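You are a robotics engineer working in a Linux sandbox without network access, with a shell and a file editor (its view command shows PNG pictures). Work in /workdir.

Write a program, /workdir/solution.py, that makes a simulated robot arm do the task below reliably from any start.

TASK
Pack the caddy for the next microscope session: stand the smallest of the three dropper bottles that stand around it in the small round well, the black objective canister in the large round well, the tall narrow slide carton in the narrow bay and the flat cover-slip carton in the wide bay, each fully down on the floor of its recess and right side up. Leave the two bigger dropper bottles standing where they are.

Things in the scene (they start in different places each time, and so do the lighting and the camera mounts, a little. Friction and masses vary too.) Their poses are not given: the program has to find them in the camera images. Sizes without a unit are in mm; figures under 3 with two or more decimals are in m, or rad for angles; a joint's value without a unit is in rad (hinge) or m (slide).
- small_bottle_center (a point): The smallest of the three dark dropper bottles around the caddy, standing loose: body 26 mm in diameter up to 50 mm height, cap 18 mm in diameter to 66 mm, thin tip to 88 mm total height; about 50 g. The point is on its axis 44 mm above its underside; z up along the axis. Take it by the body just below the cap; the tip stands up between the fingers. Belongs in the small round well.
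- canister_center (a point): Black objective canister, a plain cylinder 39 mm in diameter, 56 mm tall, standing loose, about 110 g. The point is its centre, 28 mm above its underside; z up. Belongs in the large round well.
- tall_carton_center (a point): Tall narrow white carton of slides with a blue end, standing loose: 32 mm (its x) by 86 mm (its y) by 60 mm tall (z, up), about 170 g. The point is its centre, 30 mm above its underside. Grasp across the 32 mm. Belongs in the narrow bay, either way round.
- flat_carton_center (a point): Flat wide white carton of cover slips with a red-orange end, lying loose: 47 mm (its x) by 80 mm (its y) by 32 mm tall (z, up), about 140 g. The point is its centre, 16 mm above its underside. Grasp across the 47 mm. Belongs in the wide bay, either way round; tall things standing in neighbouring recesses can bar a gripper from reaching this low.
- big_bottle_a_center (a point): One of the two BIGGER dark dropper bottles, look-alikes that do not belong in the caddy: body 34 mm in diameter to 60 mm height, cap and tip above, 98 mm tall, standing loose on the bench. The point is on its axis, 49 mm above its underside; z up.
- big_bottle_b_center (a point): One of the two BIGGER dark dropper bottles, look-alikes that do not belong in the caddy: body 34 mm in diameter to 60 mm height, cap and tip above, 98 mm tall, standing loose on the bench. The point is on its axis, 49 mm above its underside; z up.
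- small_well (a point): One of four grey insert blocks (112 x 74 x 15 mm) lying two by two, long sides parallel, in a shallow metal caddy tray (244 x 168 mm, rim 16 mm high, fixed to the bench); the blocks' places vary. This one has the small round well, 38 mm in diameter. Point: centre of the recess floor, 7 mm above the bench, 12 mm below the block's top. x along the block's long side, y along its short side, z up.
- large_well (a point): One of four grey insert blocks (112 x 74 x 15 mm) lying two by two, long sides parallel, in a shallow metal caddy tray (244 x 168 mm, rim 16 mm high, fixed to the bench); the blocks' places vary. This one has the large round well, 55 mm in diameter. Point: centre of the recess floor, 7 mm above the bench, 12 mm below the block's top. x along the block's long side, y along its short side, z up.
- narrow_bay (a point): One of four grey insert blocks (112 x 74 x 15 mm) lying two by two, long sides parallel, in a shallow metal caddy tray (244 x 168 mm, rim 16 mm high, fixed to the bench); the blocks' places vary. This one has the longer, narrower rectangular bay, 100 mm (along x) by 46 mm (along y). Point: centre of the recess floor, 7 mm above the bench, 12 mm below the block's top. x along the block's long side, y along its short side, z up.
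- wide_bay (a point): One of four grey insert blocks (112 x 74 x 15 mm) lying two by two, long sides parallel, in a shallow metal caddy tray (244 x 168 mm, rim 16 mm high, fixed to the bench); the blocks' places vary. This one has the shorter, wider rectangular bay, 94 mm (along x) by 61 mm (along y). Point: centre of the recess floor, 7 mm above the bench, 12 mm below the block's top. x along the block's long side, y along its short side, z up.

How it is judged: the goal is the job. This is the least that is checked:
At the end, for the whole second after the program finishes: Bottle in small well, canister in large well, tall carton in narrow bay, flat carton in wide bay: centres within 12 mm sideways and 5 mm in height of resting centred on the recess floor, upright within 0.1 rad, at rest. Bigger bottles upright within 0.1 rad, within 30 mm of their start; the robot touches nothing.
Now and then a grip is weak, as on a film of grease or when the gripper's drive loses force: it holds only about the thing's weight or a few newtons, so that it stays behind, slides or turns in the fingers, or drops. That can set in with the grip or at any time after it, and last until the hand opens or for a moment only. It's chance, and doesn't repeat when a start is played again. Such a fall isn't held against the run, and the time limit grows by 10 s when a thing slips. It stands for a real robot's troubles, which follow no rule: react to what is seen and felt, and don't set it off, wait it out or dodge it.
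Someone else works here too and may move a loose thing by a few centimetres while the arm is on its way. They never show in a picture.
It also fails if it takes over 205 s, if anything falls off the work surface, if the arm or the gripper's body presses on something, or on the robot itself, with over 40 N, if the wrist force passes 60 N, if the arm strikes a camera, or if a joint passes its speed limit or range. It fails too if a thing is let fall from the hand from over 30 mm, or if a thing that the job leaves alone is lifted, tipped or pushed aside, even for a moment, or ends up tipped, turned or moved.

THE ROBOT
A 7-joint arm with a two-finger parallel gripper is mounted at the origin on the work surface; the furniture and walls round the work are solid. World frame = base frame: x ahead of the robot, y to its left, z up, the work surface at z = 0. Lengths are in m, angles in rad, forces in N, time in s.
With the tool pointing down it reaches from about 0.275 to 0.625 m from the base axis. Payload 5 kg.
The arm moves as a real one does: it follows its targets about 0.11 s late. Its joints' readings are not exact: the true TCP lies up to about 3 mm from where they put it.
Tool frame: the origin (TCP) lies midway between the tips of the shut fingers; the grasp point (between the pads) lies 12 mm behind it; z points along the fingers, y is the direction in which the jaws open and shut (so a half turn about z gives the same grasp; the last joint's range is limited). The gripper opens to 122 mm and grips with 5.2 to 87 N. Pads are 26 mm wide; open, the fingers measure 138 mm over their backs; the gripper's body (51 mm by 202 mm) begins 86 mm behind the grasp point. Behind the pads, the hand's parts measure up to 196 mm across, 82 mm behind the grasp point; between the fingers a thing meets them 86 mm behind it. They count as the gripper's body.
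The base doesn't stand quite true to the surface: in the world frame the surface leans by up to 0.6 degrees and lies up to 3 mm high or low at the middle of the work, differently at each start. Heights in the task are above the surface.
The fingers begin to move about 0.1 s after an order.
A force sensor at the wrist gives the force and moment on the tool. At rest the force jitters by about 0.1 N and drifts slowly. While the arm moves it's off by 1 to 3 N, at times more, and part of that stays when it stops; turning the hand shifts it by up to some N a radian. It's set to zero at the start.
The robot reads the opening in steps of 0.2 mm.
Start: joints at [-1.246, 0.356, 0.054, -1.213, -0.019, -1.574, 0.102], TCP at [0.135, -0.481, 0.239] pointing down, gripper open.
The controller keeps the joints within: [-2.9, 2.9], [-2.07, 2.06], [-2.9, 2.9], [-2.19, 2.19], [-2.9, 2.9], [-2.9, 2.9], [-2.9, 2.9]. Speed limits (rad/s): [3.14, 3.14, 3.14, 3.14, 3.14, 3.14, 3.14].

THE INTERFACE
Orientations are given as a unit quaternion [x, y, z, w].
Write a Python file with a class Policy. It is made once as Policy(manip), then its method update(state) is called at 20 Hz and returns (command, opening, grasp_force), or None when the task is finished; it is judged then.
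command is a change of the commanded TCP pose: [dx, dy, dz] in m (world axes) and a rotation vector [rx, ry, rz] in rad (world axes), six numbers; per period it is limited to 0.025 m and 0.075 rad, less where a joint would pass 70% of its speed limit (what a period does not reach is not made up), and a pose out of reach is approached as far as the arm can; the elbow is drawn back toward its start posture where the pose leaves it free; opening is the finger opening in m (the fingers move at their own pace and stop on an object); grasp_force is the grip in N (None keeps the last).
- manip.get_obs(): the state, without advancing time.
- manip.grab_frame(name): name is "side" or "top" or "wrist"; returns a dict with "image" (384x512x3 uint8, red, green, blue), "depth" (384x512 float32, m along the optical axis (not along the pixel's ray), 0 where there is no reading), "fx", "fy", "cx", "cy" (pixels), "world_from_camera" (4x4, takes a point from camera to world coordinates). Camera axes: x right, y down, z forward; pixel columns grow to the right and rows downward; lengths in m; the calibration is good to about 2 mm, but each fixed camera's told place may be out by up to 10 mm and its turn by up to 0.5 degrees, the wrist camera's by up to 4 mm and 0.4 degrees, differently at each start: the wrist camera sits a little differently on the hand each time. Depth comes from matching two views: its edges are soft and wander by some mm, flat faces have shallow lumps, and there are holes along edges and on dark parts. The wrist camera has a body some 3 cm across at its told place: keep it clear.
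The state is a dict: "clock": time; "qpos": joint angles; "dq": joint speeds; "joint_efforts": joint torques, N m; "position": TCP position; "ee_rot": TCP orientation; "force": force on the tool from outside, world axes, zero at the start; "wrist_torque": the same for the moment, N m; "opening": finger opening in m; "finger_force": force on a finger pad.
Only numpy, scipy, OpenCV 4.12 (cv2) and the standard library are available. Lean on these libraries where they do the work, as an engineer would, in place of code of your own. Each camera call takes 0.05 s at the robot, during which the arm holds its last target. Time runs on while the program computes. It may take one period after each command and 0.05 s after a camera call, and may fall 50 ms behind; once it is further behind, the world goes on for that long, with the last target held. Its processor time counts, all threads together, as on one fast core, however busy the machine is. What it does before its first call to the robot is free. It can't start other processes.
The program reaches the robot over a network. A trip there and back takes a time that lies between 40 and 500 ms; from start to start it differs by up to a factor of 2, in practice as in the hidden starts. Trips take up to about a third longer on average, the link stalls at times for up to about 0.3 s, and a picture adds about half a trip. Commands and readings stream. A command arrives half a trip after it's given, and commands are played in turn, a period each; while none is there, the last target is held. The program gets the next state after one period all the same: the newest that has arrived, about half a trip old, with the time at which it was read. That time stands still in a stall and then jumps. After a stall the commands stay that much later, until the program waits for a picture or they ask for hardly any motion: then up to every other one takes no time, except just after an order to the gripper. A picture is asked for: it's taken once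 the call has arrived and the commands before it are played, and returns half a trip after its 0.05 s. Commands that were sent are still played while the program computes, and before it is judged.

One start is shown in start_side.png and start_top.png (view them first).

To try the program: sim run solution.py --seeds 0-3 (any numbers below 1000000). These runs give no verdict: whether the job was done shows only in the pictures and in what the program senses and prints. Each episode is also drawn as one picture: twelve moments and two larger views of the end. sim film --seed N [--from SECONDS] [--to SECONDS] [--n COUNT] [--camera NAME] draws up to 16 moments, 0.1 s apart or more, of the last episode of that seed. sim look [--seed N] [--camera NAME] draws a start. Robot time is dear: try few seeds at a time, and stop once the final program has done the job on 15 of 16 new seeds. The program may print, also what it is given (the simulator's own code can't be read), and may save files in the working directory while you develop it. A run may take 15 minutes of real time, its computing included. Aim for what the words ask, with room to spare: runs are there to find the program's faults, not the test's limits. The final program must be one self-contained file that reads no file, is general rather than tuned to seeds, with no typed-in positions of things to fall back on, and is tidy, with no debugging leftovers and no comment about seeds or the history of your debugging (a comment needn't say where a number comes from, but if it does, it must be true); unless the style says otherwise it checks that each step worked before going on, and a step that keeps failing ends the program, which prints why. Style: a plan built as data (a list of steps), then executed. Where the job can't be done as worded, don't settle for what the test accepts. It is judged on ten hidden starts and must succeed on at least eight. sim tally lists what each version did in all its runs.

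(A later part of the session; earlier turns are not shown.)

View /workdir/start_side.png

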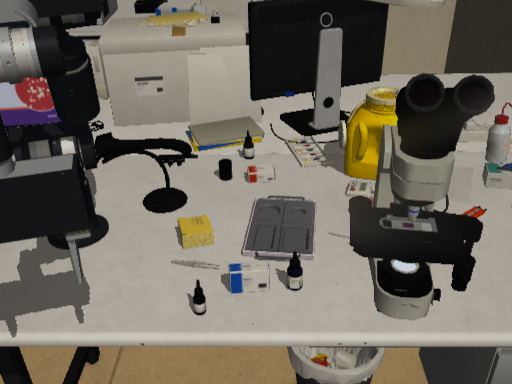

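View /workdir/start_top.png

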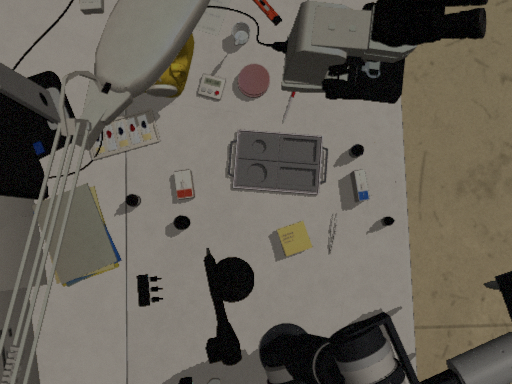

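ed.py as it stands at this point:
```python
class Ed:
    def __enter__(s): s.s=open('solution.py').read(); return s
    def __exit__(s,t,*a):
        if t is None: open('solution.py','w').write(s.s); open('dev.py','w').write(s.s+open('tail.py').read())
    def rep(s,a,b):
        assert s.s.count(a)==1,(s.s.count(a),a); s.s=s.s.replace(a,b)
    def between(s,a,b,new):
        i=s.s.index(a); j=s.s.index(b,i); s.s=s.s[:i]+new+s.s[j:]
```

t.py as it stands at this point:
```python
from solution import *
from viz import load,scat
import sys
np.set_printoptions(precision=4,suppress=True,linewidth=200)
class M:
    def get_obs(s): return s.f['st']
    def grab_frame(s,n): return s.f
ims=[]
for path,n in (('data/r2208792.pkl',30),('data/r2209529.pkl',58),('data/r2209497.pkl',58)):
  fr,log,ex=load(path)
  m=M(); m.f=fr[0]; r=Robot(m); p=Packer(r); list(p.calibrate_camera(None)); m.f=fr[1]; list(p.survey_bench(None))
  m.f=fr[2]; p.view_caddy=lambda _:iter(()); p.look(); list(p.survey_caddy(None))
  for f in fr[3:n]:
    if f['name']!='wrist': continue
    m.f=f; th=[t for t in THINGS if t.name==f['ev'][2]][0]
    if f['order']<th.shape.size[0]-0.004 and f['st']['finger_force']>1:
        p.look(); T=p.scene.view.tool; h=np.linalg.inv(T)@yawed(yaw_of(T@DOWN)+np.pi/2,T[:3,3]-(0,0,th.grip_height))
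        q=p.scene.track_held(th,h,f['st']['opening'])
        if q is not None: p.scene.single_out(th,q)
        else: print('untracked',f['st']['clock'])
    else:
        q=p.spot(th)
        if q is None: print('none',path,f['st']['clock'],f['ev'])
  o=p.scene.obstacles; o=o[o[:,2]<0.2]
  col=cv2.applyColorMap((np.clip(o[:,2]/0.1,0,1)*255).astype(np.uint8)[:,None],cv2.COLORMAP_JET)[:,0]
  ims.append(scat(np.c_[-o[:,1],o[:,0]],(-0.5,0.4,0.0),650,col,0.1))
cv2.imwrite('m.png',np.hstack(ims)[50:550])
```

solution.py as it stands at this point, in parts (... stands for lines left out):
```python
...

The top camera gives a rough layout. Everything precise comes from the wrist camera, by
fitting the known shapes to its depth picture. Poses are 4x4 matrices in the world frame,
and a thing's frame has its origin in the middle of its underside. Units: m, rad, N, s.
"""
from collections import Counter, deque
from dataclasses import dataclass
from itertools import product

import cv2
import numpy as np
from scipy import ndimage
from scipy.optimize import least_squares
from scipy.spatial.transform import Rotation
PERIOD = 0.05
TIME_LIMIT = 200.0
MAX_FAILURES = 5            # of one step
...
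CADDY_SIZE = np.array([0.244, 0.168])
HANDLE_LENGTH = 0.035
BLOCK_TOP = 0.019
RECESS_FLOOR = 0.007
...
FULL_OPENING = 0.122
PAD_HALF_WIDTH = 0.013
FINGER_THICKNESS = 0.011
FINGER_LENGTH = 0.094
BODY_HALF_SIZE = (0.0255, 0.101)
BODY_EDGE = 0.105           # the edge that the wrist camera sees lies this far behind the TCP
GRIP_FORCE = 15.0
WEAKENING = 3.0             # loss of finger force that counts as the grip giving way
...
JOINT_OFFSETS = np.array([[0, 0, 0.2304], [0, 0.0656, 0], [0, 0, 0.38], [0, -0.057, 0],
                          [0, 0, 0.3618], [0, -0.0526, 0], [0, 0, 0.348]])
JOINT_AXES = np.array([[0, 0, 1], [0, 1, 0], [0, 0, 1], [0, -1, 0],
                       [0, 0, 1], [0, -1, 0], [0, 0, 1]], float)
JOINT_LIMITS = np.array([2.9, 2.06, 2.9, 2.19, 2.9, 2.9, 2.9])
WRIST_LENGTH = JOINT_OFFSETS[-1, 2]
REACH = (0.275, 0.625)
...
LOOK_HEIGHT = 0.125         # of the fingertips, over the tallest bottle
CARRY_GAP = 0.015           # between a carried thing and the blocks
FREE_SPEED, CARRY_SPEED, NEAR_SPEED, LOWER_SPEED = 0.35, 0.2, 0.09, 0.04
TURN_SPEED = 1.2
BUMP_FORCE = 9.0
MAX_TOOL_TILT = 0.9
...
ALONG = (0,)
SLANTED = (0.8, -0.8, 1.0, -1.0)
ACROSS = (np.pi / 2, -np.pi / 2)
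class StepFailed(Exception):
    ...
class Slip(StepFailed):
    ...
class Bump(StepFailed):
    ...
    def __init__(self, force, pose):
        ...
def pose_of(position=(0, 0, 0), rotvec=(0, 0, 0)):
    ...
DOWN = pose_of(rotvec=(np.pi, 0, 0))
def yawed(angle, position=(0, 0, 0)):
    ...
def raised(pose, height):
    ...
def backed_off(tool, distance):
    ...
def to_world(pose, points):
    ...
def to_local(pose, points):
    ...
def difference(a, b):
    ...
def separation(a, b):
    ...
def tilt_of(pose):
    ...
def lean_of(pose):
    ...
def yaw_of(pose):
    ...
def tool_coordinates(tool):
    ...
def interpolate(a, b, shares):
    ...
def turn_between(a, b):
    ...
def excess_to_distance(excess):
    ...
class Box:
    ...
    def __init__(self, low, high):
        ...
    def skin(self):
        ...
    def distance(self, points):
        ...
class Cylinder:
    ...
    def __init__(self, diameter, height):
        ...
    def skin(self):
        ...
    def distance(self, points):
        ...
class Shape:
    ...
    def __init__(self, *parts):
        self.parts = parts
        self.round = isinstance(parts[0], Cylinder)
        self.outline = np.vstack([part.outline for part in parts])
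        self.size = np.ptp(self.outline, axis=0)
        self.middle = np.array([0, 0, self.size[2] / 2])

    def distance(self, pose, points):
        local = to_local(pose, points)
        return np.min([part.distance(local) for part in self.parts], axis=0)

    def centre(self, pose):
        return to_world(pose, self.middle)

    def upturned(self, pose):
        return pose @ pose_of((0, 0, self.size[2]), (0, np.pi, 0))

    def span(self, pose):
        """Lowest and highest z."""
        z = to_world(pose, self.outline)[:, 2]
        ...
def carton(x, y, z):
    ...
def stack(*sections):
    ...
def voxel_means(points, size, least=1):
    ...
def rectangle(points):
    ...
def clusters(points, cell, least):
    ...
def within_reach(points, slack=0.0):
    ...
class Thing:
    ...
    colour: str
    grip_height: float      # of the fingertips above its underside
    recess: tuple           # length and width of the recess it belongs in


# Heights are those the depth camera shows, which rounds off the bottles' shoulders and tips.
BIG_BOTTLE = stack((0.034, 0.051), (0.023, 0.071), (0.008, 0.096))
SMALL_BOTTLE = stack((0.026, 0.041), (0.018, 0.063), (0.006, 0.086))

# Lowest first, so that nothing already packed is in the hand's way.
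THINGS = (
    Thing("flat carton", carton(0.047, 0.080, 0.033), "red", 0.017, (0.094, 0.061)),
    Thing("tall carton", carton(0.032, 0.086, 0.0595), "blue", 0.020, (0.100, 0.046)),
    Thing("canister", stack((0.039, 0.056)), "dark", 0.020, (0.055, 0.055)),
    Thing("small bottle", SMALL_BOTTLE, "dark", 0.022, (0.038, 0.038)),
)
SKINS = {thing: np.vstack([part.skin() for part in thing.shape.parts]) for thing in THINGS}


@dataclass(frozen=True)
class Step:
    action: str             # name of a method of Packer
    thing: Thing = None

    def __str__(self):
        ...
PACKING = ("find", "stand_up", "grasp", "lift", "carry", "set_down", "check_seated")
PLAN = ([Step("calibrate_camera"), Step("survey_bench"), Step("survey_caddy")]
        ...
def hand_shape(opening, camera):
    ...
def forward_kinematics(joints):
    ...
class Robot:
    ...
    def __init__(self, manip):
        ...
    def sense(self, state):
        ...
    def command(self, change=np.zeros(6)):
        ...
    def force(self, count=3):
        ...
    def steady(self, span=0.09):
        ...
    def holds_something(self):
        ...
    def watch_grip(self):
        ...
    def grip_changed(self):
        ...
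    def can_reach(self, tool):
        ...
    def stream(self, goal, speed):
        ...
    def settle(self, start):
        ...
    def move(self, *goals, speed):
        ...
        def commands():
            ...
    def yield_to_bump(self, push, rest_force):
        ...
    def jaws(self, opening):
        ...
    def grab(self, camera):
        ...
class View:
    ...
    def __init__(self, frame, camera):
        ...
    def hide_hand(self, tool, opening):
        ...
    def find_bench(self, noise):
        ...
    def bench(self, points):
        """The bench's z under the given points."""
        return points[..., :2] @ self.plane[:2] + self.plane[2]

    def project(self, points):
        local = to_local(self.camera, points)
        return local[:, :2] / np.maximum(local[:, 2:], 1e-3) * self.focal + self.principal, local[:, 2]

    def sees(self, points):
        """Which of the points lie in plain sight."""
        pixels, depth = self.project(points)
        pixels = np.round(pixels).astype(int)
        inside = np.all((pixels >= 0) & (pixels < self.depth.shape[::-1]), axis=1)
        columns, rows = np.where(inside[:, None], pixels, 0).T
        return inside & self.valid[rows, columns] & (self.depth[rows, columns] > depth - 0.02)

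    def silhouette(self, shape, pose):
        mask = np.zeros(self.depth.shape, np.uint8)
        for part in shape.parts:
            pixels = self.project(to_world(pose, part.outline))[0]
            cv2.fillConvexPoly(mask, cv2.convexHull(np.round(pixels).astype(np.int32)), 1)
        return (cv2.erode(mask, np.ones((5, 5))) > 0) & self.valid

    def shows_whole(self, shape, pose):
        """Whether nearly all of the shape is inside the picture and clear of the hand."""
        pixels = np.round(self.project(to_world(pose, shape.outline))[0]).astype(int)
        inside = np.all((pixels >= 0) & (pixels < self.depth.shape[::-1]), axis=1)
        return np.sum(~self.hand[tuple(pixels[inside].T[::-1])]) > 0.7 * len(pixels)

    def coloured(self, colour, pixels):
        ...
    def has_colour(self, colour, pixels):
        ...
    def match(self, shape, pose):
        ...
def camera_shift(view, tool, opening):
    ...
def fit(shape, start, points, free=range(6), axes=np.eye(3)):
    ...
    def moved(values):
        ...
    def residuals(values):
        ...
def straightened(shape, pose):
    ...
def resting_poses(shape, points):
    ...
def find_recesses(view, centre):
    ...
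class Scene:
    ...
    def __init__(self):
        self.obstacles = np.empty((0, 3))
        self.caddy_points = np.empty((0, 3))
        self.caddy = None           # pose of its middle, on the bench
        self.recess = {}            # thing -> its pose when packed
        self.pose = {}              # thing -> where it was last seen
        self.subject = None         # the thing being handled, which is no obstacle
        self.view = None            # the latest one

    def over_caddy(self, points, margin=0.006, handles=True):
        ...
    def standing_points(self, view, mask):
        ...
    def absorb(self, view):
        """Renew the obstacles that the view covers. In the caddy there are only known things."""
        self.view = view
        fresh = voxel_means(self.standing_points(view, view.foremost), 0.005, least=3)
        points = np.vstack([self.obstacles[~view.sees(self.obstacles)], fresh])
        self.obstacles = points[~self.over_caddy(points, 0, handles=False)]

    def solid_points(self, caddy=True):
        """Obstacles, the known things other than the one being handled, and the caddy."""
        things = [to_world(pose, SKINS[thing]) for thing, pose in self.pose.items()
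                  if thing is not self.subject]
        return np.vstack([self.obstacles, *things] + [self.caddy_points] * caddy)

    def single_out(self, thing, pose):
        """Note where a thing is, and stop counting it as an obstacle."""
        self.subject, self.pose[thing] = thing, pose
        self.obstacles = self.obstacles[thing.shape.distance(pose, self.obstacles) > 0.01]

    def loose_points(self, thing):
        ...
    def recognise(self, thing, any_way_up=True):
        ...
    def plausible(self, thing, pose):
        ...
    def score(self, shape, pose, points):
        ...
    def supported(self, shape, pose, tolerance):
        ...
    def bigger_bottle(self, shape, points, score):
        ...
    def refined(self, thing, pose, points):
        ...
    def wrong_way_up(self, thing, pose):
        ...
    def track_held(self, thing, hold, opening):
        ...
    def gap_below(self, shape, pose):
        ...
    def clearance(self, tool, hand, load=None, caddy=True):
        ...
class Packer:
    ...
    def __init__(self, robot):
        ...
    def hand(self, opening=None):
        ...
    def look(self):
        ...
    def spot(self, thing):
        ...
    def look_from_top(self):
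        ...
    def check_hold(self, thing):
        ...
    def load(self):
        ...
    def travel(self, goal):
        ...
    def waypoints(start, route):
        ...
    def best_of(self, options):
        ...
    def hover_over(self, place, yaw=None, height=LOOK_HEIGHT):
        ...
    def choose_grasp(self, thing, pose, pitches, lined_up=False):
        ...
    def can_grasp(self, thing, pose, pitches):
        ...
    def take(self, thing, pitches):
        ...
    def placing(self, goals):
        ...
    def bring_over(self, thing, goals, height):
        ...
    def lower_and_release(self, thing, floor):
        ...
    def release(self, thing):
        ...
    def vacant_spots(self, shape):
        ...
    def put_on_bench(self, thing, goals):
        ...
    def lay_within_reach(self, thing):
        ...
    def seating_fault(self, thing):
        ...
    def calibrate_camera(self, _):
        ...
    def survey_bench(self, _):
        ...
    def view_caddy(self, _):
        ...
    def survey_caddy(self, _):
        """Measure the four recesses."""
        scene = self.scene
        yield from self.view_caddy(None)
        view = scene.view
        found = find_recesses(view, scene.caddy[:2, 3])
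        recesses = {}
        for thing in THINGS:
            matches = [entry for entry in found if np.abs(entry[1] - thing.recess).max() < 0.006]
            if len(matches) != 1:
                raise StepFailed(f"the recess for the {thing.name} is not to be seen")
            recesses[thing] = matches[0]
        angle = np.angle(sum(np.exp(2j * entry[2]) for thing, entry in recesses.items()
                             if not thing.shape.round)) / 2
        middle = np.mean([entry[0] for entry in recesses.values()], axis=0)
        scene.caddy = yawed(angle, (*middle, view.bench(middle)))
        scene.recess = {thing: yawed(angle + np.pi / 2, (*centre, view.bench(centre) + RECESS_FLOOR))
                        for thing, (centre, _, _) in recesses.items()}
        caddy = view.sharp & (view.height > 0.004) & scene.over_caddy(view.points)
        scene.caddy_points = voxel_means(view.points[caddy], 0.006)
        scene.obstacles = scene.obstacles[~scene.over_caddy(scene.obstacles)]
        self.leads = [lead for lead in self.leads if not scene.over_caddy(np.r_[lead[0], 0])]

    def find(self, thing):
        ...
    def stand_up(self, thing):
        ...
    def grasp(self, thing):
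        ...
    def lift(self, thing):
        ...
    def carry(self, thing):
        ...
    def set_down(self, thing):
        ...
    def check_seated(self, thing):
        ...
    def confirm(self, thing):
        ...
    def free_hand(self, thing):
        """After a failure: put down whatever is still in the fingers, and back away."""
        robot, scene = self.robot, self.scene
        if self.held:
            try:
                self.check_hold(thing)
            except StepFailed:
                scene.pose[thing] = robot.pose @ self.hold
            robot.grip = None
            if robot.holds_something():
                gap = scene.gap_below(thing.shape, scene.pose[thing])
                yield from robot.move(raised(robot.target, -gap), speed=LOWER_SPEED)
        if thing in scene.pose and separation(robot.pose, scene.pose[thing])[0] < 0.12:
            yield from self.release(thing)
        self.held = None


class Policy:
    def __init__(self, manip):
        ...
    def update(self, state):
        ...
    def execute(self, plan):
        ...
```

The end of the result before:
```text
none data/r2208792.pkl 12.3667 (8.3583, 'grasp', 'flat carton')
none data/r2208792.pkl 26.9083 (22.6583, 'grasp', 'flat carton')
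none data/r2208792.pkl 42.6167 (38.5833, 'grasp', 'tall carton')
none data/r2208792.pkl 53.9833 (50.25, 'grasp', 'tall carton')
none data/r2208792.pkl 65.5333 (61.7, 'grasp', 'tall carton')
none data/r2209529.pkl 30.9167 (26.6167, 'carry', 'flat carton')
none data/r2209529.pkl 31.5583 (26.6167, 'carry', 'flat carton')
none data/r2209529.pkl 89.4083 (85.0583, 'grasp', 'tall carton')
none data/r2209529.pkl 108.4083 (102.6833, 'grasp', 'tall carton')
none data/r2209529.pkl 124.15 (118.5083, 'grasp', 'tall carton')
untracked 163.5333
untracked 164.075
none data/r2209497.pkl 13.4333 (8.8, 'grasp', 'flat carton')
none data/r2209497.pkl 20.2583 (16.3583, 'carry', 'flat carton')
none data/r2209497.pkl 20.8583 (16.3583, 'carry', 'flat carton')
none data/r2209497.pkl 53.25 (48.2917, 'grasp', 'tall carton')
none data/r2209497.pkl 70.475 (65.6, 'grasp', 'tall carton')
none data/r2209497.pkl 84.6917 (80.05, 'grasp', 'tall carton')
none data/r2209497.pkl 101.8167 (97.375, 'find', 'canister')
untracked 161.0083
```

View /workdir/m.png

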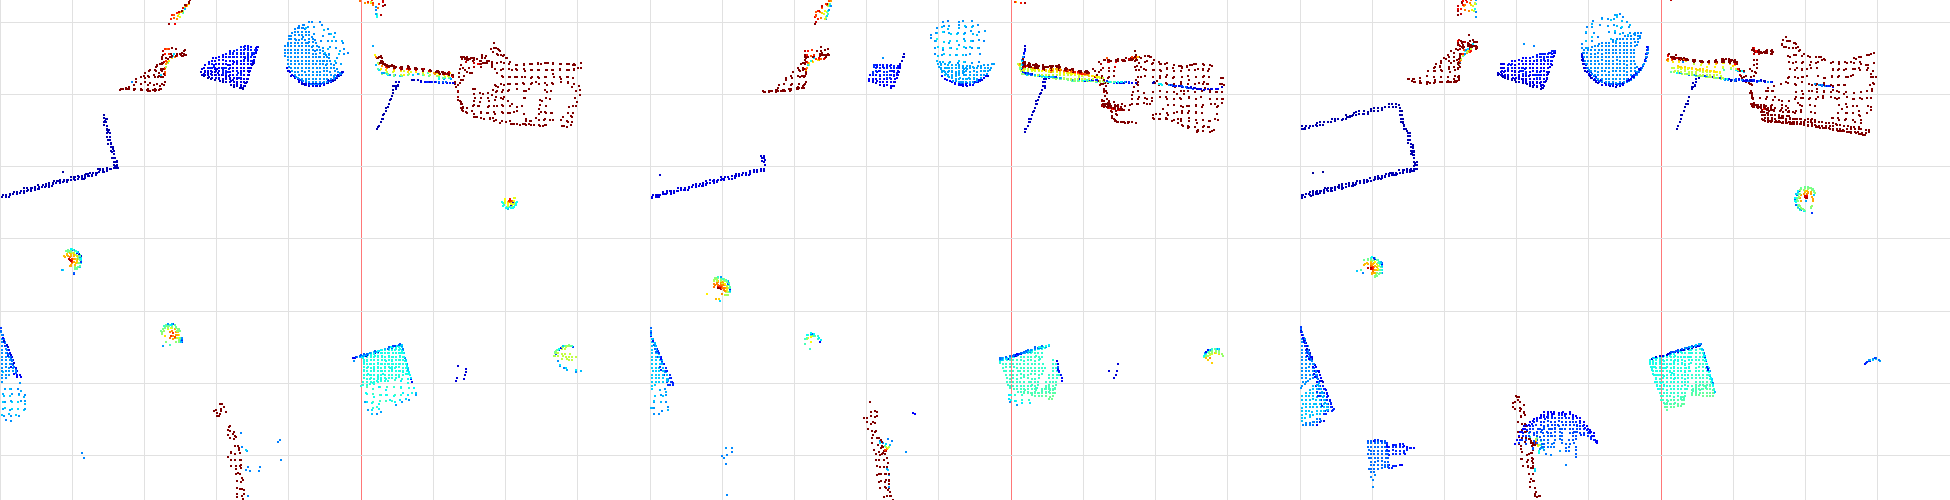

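```bash
cd /workdir; python3 - <<'E'
from ed import Ed
with Ed() as e:
    e.between('    def sees(self','    def silhouette','''    def sees_through(self, points):
        """Which of the points lie in space that the picture shows to be empty."""
        pixels, depth = self.project(points)
        pixels = np.round(pixels).astype(int)
        inside = np.all((pixels >= 0) & (pixels < self.depth.shape[::-1]), axis=1)
        columns, rows = np.where(inside[:, None], pixels, 0).T
        seen = cv2.erode(cv2.medianBlur(self.depth * self.valid, 3), np.ones((5, 5)))
        return inside & (seen[rows, columns] > depth + 0.005)

''')
    e.rep('''        points = np.vstack([self.obstacles[~view.sees(self.obstacles)], fresh])
        self.obstacles = points[~self.over_caddy(points, 0, handles=False)]
''','''        points = np.vstack([self.obstacles[~view.sees_through(self.obstacles)], fresh])
        self.obstacles = voxel_means(points[~self.over_caddy(points, 0, handles=False)], 0.005)
        self.unseen = [pose for pose in self.unseen if not view.shows_whole(STAND_IN, pose, 0.99)]
''')
    e.rep('''        return np.vstack([self.obstacles, *things] + [self.caddy_points] * caddy)
''','''        stand_ins = [to_world(pose, STAND_IN.skin) for pose in self.unseen]
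        return np.vstack([self.obstacles, *things, *stand_ins] + [self.caddy_points] * caddy)
''')
    e.rep('to_world(pose, SKINS[thing])','to_world(pose, thing.shape.skin)')
    e.rep('SKINS = {thing: np.vstack([part.skin() for part in thing.shape.parts]) for thing in THINGS}\n','')
    e.rep('''        self.size = np.ptp(self.outline, axis=0)
''','''        self.size = np.ptp(self.outline, axis=0)
''')
    e.rep('''    def upturned(self, pose):''','''    @cached_property
    def skin(self):
        return np.vstack([part.skin() for part in self.parts])

    def upturned(self, pose):''')
    e.rep('from itertools import product','from functools import cached_property\nfrom itertools import product')
    e.rep('''(0.006, 0.086))
''','''(0.006, 0.086))
STAND_IN = stack((0.044, 0.098))        # for a dark thing that only the top camera has seen
''')
    e.rep('''    def shows_whole(self, shape, pose):
        """Whether nearly all of the shape is''','''    def shows_whole(self, shape, pose, share=0.7):
        """Whether most of the shape is''')
    e.rep('> 0.7 * len(pixels)','> share * len(pixels)')
    e.rep('''        self.subject = None         #''','''        self.unseen = []            # poses of stand-ins
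        self.subject = None         #''')
    e.rep('''        self.subject, self.pose[thing] = thing, pose
''','''        self.subject, self.pose[thing] = thing, pose
        self.unseen = [other for other in self.unseen if separation(other, pose)[0] > 0.045]
''')
    e.rep('''        self.leads = [lead for lead in self.leads if not scene.over_caddy(np.r_[lead[0], 0])]
''','''        self.leads = [lead for lead in self.leads if not scene.over_caddy(np.r_[lead[0], 0], handles=False)]
        scene.unseen = [pose_of((*place, view.bench(place))) for place, things in self.leads
                        if any(thing.shape.round for thing in things)]
''')
    e.rep('''                scene.pose[thing] = robot.pose @ self.hold
''','''                fallen = None if robot.holds_something() else scene.recognise(thing)
                scene.pose[thing] = robot.pose @ self.hold if fallen is None else fallen
''')
E
sed -i 's/o=p.scene.obstacles; o=/o=p.scene.solid_points(False); print(len(o)); o=/' t.py; python3 t.py | grep -v none
```

View /workdir/m.png

```text
6923
untracked 163.5333
untracked 164.075
7108
untracked 161.0083
11195
```

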